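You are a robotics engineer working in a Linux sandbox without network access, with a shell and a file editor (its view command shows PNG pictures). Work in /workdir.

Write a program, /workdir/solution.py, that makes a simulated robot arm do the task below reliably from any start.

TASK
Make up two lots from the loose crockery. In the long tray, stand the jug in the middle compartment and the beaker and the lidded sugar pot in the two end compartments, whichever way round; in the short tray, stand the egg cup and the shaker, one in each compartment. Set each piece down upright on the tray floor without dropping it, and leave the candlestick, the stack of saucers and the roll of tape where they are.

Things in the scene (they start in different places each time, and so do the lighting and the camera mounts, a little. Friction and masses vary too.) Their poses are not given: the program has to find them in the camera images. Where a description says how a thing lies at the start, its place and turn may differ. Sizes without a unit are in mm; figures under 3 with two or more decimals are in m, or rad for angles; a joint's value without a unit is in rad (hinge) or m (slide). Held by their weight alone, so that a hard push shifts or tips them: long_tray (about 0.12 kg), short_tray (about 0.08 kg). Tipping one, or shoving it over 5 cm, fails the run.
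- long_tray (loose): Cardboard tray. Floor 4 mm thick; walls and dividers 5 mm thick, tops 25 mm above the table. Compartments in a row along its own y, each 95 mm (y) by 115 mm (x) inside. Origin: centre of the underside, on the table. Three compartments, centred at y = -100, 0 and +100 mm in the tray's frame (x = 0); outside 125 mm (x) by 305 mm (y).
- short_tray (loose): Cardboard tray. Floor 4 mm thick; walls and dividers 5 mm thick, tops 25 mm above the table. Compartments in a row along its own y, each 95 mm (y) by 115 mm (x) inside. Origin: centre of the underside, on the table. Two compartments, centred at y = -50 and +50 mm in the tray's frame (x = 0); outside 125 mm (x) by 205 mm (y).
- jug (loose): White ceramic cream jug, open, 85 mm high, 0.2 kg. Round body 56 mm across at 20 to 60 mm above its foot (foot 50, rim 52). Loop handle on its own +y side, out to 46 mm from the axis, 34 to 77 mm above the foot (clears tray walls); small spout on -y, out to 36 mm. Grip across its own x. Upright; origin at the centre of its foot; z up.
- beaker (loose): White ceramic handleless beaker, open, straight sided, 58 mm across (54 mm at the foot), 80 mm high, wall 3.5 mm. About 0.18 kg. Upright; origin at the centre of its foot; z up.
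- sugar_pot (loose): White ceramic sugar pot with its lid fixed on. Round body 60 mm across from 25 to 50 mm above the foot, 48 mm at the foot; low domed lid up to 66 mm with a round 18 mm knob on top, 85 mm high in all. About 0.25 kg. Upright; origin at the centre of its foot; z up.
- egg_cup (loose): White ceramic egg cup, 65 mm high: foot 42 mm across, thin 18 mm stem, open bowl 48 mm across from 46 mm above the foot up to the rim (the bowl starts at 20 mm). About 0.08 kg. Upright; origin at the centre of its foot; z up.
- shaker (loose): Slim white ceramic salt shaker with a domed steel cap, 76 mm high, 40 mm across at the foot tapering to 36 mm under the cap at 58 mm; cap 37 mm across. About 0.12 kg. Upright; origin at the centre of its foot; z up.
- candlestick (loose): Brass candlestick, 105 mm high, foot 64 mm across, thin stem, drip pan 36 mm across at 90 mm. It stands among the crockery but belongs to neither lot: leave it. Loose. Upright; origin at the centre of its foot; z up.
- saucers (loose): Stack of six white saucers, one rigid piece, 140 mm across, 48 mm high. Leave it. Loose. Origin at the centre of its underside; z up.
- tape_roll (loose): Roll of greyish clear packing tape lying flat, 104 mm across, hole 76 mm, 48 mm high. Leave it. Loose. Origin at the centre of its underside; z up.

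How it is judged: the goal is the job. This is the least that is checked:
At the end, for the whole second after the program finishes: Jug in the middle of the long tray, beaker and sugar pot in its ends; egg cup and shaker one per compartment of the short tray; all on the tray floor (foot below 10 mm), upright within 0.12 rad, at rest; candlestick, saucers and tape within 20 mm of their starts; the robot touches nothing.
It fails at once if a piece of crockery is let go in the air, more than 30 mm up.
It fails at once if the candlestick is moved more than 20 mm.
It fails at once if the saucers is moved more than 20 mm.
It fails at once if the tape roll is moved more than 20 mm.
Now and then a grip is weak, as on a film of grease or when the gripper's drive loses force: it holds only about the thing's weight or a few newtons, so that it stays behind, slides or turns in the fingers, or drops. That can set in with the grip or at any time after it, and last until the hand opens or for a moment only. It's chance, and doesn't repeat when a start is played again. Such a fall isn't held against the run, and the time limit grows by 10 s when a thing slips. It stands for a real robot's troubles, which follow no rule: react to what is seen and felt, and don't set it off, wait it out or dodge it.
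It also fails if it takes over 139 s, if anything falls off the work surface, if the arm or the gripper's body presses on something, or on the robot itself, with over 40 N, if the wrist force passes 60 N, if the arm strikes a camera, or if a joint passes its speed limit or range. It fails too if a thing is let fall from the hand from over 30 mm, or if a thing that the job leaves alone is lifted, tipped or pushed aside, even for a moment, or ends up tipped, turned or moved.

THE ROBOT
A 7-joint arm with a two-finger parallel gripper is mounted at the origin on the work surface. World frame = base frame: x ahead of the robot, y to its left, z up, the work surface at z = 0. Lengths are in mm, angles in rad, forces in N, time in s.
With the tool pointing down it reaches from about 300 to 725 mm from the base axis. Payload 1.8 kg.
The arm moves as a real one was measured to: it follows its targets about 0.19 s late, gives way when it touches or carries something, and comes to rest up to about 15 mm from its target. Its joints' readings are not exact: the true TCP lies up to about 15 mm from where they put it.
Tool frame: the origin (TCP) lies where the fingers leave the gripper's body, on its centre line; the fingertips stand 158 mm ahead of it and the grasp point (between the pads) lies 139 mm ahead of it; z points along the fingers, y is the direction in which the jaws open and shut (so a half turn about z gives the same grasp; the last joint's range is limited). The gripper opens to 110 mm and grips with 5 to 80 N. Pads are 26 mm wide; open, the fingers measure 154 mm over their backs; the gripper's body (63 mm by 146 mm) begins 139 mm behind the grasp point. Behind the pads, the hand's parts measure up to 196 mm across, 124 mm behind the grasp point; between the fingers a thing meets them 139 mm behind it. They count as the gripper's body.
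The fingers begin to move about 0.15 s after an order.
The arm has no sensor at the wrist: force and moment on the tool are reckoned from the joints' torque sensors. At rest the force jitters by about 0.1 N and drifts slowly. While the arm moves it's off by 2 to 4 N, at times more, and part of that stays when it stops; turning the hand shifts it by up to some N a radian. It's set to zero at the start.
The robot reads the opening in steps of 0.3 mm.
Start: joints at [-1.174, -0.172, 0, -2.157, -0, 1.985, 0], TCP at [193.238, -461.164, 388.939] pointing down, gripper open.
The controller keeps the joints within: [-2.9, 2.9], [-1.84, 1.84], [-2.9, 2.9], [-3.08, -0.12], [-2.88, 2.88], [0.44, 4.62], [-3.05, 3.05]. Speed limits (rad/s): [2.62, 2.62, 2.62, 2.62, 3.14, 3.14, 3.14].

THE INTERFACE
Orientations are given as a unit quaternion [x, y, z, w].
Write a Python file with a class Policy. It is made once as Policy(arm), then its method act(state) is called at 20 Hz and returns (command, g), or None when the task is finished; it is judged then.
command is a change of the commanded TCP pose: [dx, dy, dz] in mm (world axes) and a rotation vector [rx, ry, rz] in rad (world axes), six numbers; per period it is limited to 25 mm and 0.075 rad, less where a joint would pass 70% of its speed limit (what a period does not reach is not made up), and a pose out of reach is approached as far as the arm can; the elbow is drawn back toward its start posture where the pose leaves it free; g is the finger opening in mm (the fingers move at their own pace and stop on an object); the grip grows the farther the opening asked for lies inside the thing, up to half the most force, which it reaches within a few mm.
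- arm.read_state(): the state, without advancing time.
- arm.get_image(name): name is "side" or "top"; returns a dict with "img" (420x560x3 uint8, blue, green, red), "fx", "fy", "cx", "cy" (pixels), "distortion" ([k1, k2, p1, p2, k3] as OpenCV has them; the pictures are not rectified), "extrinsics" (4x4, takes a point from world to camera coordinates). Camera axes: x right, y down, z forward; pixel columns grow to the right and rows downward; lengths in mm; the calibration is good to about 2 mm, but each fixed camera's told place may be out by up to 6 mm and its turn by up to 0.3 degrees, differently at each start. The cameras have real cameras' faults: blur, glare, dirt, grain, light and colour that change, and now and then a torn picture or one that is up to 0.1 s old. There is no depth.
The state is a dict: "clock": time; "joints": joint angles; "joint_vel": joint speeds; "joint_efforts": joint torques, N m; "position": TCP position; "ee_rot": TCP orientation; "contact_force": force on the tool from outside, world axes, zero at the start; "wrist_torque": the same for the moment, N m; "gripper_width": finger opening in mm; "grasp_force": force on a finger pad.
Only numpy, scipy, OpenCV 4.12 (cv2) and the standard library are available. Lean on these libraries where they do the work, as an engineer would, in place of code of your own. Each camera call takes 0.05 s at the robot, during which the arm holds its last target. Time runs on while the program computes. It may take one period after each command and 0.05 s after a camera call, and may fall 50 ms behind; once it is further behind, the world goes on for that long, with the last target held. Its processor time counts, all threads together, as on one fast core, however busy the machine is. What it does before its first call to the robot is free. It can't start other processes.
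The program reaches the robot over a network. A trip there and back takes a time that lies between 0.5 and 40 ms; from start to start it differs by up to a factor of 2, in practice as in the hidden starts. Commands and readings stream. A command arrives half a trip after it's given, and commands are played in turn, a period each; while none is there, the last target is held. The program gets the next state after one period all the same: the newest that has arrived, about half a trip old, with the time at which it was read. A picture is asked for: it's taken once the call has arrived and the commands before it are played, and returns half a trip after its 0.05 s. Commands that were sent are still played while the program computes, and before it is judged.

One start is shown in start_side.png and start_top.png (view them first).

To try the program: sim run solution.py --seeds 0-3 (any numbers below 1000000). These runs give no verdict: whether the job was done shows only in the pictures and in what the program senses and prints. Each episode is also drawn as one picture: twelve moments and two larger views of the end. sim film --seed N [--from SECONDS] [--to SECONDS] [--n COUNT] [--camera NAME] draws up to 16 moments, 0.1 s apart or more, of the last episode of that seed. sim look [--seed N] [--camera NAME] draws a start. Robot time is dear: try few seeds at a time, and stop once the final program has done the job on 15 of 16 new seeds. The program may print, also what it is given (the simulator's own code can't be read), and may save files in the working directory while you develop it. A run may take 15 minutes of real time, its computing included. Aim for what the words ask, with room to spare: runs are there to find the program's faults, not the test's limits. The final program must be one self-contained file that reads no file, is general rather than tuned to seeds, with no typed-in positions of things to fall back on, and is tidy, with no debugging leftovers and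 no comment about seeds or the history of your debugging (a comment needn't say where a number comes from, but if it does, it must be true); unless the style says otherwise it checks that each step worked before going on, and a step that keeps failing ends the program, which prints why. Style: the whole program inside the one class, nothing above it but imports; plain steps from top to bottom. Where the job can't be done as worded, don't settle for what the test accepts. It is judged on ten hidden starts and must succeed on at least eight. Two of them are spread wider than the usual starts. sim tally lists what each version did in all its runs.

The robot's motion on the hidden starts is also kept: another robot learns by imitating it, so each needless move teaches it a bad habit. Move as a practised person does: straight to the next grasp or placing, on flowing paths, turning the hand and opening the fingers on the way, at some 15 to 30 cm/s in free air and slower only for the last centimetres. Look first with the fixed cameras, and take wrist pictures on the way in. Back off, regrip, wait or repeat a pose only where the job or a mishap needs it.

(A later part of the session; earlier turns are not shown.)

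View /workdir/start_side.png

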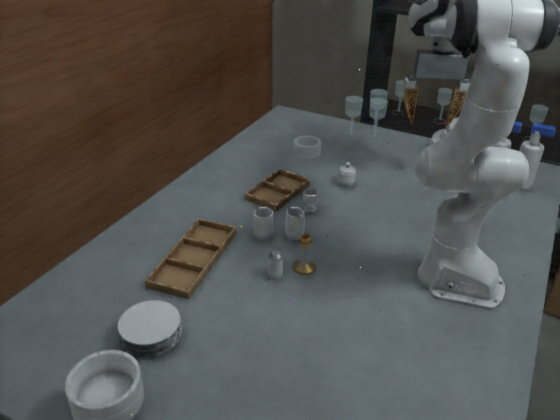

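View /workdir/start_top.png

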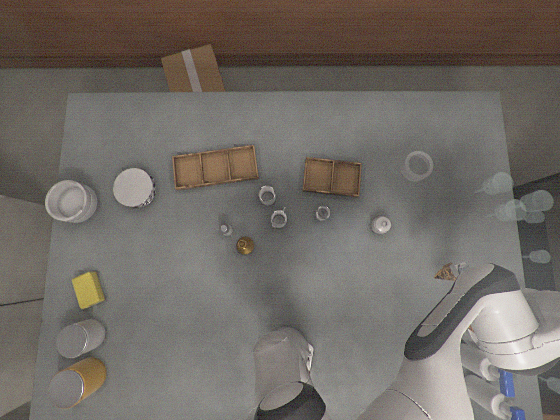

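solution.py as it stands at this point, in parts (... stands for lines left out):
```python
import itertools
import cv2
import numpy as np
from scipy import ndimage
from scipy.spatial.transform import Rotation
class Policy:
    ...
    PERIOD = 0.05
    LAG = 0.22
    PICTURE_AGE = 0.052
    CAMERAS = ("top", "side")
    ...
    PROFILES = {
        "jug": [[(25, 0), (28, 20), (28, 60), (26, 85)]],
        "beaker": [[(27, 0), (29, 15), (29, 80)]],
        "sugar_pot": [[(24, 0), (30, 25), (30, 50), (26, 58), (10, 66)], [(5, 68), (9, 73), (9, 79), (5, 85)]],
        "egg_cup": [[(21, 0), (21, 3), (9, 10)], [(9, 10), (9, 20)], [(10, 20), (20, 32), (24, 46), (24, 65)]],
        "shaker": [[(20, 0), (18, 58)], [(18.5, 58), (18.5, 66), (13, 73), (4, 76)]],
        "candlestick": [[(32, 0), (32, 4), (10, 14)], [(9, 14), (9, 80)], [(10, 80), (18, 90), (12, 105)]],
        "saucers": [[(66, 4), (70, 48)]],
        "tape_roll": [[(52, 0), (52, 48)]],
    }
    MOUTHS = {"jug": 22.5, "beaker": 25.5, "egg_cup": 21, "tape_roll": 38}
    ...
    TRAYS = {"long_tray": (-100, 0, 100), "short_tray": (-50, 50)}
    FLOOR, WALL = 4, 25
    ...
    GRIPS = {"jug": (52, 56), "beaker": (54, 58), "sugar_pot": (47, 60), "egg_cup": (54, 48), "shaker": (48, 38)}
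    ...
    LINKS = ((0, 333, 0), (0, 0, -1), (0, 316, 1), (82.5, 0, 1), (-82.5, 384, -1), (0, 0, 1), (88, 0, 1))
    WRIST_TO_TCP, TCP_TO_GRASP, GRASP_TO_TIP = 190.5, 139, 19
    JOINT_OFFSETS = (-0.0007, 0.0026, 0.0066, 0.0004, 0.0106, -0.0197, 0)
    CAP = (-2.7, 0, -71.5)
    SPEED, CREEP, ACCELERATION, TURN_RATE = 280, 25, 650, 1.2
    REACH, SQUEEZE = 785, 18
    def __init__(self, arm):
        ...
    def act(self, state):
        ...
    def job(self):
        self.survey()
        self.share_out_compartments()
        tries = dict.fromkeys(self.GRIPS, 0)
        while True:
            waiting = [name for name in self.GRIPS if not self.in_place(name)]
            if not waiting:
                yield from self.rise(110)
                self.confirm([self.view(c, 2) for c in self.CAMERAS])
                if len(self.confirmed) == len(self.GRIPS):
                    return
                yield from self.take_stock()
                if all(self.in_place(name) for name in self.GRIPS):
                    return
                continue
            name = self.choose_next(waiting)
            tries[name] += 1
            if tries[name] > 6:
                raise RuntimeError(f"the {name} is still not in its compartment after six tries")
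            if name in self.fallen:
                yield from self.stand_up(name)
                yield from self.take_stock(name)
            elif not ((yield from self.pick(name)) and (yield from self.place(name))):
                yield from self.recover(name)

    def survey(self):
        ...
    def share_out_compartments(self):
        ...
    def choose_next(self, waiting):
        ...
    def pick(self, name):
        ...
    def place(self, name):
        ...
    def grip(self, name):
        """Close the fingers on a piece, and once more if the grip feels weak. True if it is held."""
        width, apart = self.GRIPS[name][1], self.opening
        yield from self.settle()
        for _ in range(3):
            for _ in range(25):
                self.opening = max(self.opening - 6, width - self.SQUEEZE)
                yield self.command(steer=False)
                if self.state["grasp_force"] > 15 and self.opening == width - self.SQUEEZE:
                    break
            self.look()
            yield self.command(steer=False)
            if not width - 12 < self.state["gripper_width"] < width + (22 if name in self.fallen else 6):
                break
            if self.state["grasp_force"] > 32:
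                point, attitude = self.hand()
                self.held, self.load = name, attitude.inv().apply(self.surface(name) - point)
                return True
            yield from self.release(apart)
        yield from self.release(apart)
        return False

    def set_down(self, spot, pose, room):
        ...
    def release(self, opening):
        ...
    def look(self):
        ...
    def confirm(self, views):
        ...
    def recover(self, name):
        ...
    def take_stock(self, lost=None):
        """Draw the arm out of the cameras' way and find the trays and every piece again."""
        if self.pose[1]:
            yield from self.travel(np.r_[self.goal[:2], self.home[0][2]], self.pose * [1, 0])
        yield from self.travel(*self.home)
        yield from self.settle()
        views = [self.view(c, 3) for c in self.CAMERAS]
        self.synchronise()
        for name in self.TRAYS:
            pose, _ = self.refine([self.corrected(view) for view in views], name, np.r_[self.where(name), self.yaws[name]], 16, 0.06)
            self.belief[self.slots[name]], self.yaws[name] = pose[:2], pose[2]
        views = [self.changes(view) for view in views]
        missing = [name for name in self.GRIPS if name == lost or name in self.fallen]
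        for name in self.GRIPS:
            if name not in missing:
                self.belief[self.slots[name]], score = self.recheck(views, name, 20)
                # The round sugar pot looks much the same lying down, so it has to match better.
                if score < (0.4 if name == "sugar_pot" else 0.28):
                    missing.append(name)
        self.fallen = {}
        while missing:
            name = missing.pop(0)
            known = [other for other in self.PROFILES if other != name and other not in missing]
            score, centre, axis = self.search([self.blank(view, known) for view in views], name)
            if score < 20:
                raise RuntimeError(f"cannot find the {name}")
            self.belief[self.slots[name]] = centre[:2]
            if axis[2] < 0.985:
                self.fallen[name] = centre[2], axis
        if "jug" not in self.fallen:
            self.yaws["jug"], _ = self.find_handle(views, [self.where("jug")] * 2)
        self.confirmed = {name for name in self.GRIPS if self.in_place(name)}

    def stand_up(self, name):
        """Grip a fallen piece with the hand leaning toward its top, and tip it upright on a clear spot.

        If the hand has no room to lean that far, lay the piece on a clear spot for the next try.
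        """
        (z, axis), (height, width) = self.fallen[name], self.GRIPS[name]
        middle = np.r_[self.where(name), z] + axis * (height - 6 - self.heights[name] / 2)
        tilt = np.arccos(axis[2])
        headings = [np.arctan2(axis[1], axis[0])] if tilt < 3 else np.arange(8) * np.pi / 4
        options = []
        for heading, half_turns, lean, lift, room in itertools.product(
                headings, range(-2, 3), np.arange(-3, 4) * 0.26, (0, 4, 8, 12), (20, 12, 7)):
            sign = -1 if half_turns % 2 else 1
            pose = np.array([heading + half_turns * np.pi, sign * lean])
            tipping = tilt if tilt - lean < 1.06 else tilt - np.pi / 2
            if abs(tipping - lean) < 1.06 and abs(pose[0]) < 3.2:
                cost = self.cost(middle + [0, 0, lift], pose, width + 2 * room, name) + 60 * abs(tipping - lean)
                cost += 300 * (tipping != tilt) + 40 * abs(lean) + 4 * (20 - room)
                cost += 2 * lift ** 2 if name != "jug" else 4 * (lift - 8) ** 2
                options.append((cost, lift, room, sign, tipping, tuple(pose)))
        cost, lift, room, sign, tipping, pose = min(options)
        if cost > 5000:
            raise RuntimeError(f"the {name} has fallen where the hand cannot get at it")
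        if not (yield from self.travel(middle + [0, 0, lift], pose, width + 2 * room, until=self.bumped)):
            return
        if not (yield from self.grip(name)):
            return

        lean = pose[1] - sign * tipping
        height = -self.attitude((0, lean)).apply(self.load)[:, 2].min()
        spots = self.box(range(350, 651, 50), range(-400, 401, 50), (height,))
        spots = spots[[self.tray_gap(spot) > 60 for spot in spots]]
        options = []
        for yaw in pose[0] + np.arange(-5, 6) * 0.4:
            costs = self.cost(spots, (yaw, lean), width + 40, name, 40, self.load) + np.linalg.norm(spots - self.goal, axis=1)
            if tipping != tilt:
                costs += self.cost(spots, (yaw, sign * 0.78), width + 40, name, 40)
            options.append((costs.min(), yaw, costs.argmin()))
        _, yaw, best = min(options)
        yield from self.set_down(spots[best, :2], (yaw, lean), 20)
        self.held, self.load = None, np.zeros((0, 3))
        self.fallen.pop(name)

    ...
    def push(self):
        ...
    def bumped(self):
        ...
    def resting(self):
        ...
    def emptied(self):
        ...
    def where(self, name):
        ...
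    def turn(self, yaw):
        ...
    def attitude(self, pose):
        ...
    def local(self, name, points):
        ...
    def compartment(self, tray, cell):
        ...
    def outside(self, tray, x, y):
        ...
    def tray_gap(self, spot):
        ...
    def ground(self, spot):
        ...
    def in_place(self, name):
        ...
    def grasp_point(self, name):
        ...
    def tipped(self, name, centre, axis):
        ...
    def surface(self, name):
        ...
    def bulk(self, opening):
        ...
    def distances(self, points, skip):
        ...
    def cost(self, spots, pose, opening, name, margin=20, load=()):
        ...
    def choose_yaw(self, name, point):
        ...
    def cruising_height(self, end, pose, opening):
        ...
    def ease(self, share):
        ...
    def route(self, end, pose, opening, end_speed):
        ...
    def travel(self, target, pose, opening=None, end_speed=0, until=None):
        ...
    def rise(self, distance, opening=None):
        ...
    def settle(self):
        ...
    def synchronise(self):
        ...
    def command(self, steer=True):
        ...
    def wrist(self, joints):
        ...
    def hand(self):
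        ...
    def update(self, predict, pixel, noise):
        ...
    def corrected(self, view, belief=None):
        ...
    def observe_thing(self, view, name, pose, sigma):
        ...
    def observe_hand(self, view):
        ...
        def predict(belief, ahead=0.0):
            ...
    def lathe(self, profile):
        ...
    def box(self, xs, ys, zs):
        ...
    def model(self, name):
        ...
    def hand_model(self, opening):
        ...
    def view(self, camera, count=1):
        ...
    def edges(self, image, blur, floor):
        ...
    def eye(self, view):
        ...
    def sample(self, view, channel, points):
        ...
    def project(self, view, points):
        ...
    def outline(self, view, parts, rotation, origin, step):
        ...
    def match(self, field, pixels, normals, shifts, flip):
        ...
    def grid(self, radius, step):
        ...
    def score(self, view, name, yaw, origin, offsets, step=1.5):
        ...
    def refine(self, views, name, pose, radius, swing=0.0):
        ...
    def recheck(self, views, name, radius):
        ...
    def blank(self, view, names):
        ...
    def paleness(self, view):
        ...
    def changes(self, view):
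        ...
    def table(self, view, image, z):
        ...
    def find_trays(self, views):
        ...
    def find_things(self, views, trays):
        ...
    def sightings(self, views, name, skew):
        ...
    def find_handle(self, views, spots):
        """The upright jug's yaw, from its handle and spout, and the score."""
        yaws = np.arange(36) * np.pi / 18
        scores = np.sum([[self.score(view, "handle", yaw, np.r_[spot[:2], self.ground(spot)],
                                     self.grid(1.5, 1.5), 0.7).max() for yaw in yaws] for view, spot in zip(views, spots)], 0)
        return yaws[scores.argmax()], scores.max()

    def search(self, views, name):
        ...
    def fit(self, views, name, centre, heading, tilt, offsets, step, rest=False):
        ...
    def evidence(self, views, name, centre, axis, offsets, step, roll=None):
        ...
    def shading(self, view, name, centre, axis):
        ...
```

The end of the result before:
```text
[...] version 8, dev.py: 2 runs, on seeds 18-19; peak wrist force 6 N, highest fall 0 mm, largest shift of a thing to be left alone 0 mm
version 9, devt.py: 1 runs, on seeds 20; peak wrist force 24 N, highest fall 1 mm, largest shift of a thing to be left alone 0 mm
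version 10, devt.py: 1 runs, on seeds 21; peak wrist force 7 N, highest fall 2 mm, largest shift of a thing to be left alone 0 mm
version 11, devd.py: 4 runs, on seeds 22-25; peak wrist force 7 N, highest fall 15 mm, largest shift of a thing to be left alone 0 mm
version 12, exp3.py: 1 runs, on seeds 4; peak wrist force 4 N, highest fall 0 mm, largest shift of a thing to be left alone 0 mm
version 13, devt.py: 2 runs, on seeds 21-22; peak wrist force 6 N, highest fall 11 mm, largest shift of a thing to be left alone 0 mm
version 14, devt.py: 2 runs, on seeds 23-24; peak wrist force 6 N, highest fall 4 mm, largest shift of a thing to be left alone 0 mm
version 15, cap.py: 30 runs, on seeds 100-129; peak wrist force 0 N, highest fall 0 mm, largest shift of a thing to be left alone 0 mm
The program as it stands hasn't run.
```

```bash
cd /workdir && cat -n solution.py | sed -n '650,742p;899,940p'; awk 'length>125{print NR": "length}' solution.py
```

```text
   650	            knots = [self.box((-4, 4), (y - 3, y + 3), (z - 3, z + 3)) for y, z in ((28, 75), (43, 71), (43, 51), (30, 38))]
   651	            spout = self.box((-6, 6), (-36, -25), (79, 85))
   652	            return [(np.vstack(pair), 1, True) for pair in zip(knots, knots[1:])] + [(spout, 1, True)]
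   653	        parts = [(self.lathe(section), 1, True) for section in self.PROFILES[name]]
   654	        radius, top = self.PROFILES[name][-1][-1]
   655	        if name == "shaker":
   656	            glint = self.lathe([(4, 66), (9, 70), (9, 74), (4, 76)])
   657	            parts = [parts[0], (parts[1][0], -1, True), (glint, 1, False)]
   658	        if name in self.MOUTHS:
   659	            parts.append((self.lathe([(self.MOUTHS[name] - 1, top)]), -1, False))
   660	        if name in self.MOUTHS or name == "saucers":
   661	            parts.append((self.lathe([(radius + 0.5, top)]), 1, False))
   662	        return parts
   663	
   664	    def hand_model(self, opening):
   665	        """Orange fingers, white mounts and grey body in the wrist frame: (parts, edge field, flip, weight)."""
   666	        wedge = np.array([(x, y, z) for x in (-12, 12) for y, z in ((0, 45), (37, 45), (37.5, 78), (2, 161), (0, 161))])
   667	        mount = self.box((-13, 13), (13, 41), (21.5, 39.5))
   668	        fingers, mounts = ([((part + [0, opening / 2, self.WRIST_TO_TCP]) * [1, side, 1], 1, True) for side in (-1, 1)]
   669	                           for part in (wedge, mount))
   670	        body = [(self.box((-23, 23), (-72.5, 72.5), (-71, -1.5)) + [0, 0, self.WRIST_TO_TCP], 1, True)]
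   671	        return [(fingers, "orange_edges", 0, 1), (mounts, "grey_edges", 0, 0.4), (body, "grey_edges", 1, 0.4)]
   672	
   673	    # ------------------------------------------------------------------ pictures
   674	
   675	    def view(self, camera, count=1):
   676	        """The median of some pictures, with its edge fields and the joints at that moment."""
   677	        frames = [self.arm.get_image(camera) for _ in range(count)]
   678	        self.state = self.arm.read_state()
   679	        self.readings.append(self.state)
   680	        clocks, joints = zip(*((s["clock"], s["joints"]) for s in self.readings))
   681	        taken = self.state["clock"] - self.PICTURE_AGE
   682	        image = np.median([f["img"] for f in frames], 0) if count > 1 else frames[0]["img"]
   683	        blue, green, red = cv2.split(image.astype(np.float32) + 8)
   684	        grey, orange = cv2.log(blue + green + red), cv2.log(red / blue)
   685	        return {**frames[0], "name": camera, "orange": orange, "grey": grey,
   686	                "joints": np.array([np.interp(taken, clocks, column) for column in np.transpose(joints)]),
   687	                "grey_edges": self.edges(grey, 0.6, 0.025),
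   688	                "orange_edges": self.edges(orange, 0.8, 0.03)}
   689	
   690	    def edges(self, image, blur, floor):
   691	        """Gradients scaled by the contrast around them, so that faint and strong edges count alike."""
   692	        image = cv2.GaussianBlur(image, (0, 0), blur)
   693	        gx, gy = cv2.Scharr(image, -1, 1, 0, scale=1 / 32), cv2.Scharr(image, -1, 0, 1, scale=1 / 32)
   694	        power = gx * gx + gy * gy
   695	        scale = np.sqrt(0.5 * power + cv2.GaussianBlur(power, (0, 0), 2) + floor ** 2)
   696	        return cv2.merge([gx / scale, gy / scale])
   697	
   698	    def eye(self, view):
   699	        return -view["extrinsics"][:3, :3].T @ view["extrinsics"][:3, 3]
   700	
   701	    def sample(self, view, channel, points):
   702	        """A channel of a view at rows of world points."""
   703	        return cv2.remap(channel, self.project(view, points).astype(np.float32), None, cv2.INTER_LINEAR)
   704	
   705	    def project(self, view, points):
   706	        p = points @ view["extrinsics"][:3, :3].T + view["extrinsics"][:3, 3]
   707	        x, y = p[..., 0] / p[..., 2], p[..., 1] / p[..., 2]
   708	        k1, k2, p1, p2, k3 = view["distortion"]
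   709	        r2 = x * x + y * y
   710	        k = 1 + r2 * (k1 + r2 * (k2 + r2 * k3))
   711	        return np.stack([view["fx"] * (x * k + 2 * p1 * x * y + p2 * (r2 + 2 * x * x)) + view["cx"],
   712	                         view["fy"] * (y * k + 2 * p2 * x * y + p1 * (r2 + 2 * y * y)) + view["cy"]], -1)
   713	
   714	    def outline(self, view, parts, rotation, origin, step):
   715	        """Pixels along a model's visible outlines, and unit normals toward their lighter side."""
   716	        eye = self.eye(view)
   717	        placed = [(vertices @ rotation.T + origin, sign, solid) for vertices, sign, solid in parts]
   718	        points, normals, screens = [], [], []
   719	        for vertices, sign, solid in sorted(placed, key=lambda part: np.linalg.norm(part[0].mean(0) - eye)):
   720	            hull = cv2.convexHull(self.project(view, vertices).astype(np.float32))[:, 0]
   721	            sides = np.roll(hull, -1, 0) - hull
   722	            lengths = np.hypot(*sides.T) + 1e-9
   723	            inward = sides[:, ::-1] * [-1, 1] / lengths[:, None]
   724	            ends = np.cumsum(lengths)
   725	            s = np.arange(step / 2, ends[-1], step)
   726	            i = np.searchsorted(ends, s)
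   727	            pixels = hull[i] + sides[i] * (1 - (ends[i] - s) / lengths[i])[:, None]
   728	            seen = np.ones(len(s), bool)
   729	            if solid:
   730	                for directions, offsets in screens:
   731	                    seen &= (pixels @ directions.T - offsets).min(1) < -0.5
   732	                screens.append((inward, (inward * hull).sum(1)))
   733	            points.append(pixels[seen])
   734	            normals.append(sign * inward[i][seen])
   735	        return np.vstack(points).astype(np.float32), np.vstack(normals).astype(np.float32)
   736	
   737	    def match(self, field, pixels, normals, shifts, flip):
   738	        """How well an outline lies on edges at each shift; flip is the worth of reversed contrast."""
   739	        g = cv2.remap(field, pixels + shifts[:, None].astype(np.float32), None, cv2.INTER_LINEAR)
   740	        across = g[..., 0] * normals[:, 0] + g[..., 1] * normals[:, 1]
   741	        along = g[..., 0] * normals[:, 1] - g[..., 1] * normals[:, 0]
   742	        return (np.maximum(across, -flip * across) - 0.7 * abs(along)).mean(1)
   899	            score, centre, _, _, axis = best
   900	            if name == "jug":
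   901	                score = max(self.evidence(views, name, centre, axis, np.zeros((1, 3)), 1.5, roll)[0]
   902	                            for roll in np.arange(24) * np.pi / 12)
   903	            fits.append((score + sum(self.shading(view, name, centre, axis) for view in views), centre, axis))
   904	        return max(fits, key=lambda fit: fit[0])
   905	
   906	    def fit(self, views, name, centre, heading, tilt, offsets, step, rest=False):
   907	        """The best offset of a tipped piece, first let down to the ground if asked: (evidence, centre, heading, tilt, axis)."""
   908	        axis = np.array([np.sin(tilt) * np.cos(heading), np.sin(tilt) * np.sin(heading), np.cos(tilt)])
   909	        if rest:
   910	            rotation, origin = self.tipped(name, centre, axis)
   911	            lowest = min((vertices @ rotation[2]).min() for vertices, _, _ in self.models[name]) + origin[2]
   912	            centre = centre + [0, 0, self.ground(centre) - lowest]
   913	        scores = self.evidence(views, name, centre, axis, offsets, step)
   914	        return scores.max(), centre + offsets[scores.argmax()], heading, tilt, axis
   915	
   916	    def evidence(self, views, name, centre, axis, offsets, step, roll=None):
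   917	        """How many pixels of a tipped piece's silhouette lie on edges at each offset; roll adds the jug's handle."""
   918	        parts = [part for part in self.models[name] if part[2] or (part[1] < 0 and axis[2] == 1)]
   919	        if roll is not None:
   920	            parts += [(vertices @ self.turn(roll).T, sign, solid) for vertices, sign, solid in self.models["handle"]]
   921	        total = 0
   922	        for view in views:
   923	            pixels, normals = self.outline(view, parts, *self.tipped(name, centre, axis), step)
   924	            shifts = self.project(view, centre + offsets) - self.project(view, centre)
   925	            total += (self.match(view["grey_edges"], pixels, normals, shifts, 0.3) - 0.03) * len(pixels) * step
   926	        return total
   927	
   928	    def shading(self, view, name, centre, axis):
   929	        """More evidence: no piece is brown, and a mouth that faces the camera has a light rim round a dark inside."""
   930	        rotation, origin = self.tipped(name, centre, axis)
   931	        spine = origin + np.linspace(0.05, 0.95, 12)[None, :, None] * axis * self.heights[name]
   932	        total = -60 * np.mean(self.sample(view, view["orange"], spine) > np.median(view["orange"][::8, ::8]) + 0.3)
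   933	        sight = axis @ (self.eye(view) - centre) / np.linalg.norm(self.eye(view) - centre)
   934	        if name in self.MOUTHS and sight > 0.3:
   935	            rings = self.lathe([(self.MOUTHS[name] * share, self.heights[name]) for share in (1.07, 0.7, 0.5, 0.3)])
   936	            shades = self.sample(view, view["grey"], (rings @ rotation.T + origin).reshape(4, -1, 3))
   937	            total += 100 * sight * (np.clip(np.median(shades[0]) - shades[1:].mean(), 0, 0.3) - 0.15)
   938	        return total
247: 133
305: 126
860: 126
907: 128
```

```bash
cd /workdir && python3 - <<'E'
s=open('solution.py').read()
def rep(a,b):
    global s
    assert s.count(a)==1,a
    s=s.replace(a,b)
rep('''        """Close the fingers on a piece, and once more if the grip feels weak. True if it is held."""''','''        """Close the fingers on a piece, anew if the grip feels weak. True if it is held."""''')
rep('''            pose, _ = self.refine([self.corrected(view) for view in views], name, np.r_[self.where(name), self.yaws[name]], 16, 0.06)
''','''            pose = np.r_[self.where(name), self.yaws[name]]
            pose, _ = self.refine([self.corrected(view) for view in views], name, pose, 16, 0.06)
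''')
rep('''            costs = self.cost(spots, (yaw, lean), width + 40, name, 40, self.load) + np.linalg.norm(spots - self.goal, axis=1)
''','''            costs = np.linalg.norm(spots - self.goal, axis=1)
            costs += self.cost(spots, (yaw, lean), width + 40, name, 40, self.load)
''')
rep('''        scores = np.sum([[self.score(view, "handle", yaw, np.r_[spot[:2], self.ground(spot)],
                                     self.grid(1.5, 1.5), 0.7).max() for yaw in yaws] for view, spot in zip(views, spots)], 0)
''','''        offsets = self.grid(1.5, 1.5)
        scores = np.sum([[self.score(view, "handle", yaw, np.r_[spot[:2], self.ground(spot)], offsets, 0.7).max()
                          for yaw in yaws] for view, spot in zip(views, spots)], 0)
''')
rep('''"""The best offset of a tipped piece, first let down to the ground if asked: (evidence, centre, heading, tilt, axis)."""''','''"""The best offset of a tipped piece, let down to rest if asked: (evidence, centre, heading, tilt, axis)."""''')
rep('''        tries = dict.fromkeys(self.GRIPS, 0)
        while True:
            waiting = [name for name in self.GRIPS if not self.in_place(name)]
            if not waiting:
                yield from self.rise(110)
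                self.confirm([self.view(c, 2) for c in self.CAMERAS])
                if len(self.confirmed) == len(self.GRIPS):
                    return
                yield from self.take_stock()
                if all(self.in_place(name) for name in self.GRIPS):
                    return
                continue
            name''','''        tries = dict.fromkeys(self.GRIPS, 0)
        while len(self.confirmed) < len(self.GRIPS):
            waiting = [name for name in self.GRIPS if not self.in_place(name)]
            if not waiting:
                yield from self.rise(110)
                self.confirm([self.view(c, 2) for c in self.CAMERAS])
                if len(self.confirmed) < len(self.GRIPS):
                    yield from self.take_stock()
                continue
            name''')
rep('''                yield from self.recover(name)

''','''                print(f"The {name} was missed or has slipped; looking for it.")
                yield from self.recover(name)
        print("Done: all five pieces were seen standing in their compartments.")

''')
open('solution.py','w').write(s)
E
sed -n 83,108p solution.py
```

```text
    # ------------------------------------------------------------------ the job

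    def job(self):
        self.survey()
        self.share_out_compartments()
        tries = dict.fromkeys(self.GRIPS, 0)
        while len(self.confirmed) < len(self.GRIPS):
            waiting = [name for name in self.GRIPS if not self.in_place(name)]
            if not waiting:
                yield from self.rise(110)
                self.confirm([self.view(c, 2) for c in self.CAMERAS])
                if len(self.confirmed) < len(self.GRIPS):
                    yield from self.take_stock()
                continue
            name = self.choose_next(waiting)
            tries[name] += 1
            if tries[name] > 6:
                raise RuntimeError(f"the {name} is still not in its compartment after six tries")
            if name in self.fallen:
                yield from self.stand_up(name)
                yield from self.take_stock(name)
            elif not ((yield from self.pick(name)) and (yield from self.place(name))):
                print(f"The {name} was missed or has slipped; looking for it.")
                yield from self.recover(name)
        print("Done: all five pieces were seen standing in their compartments.")
```

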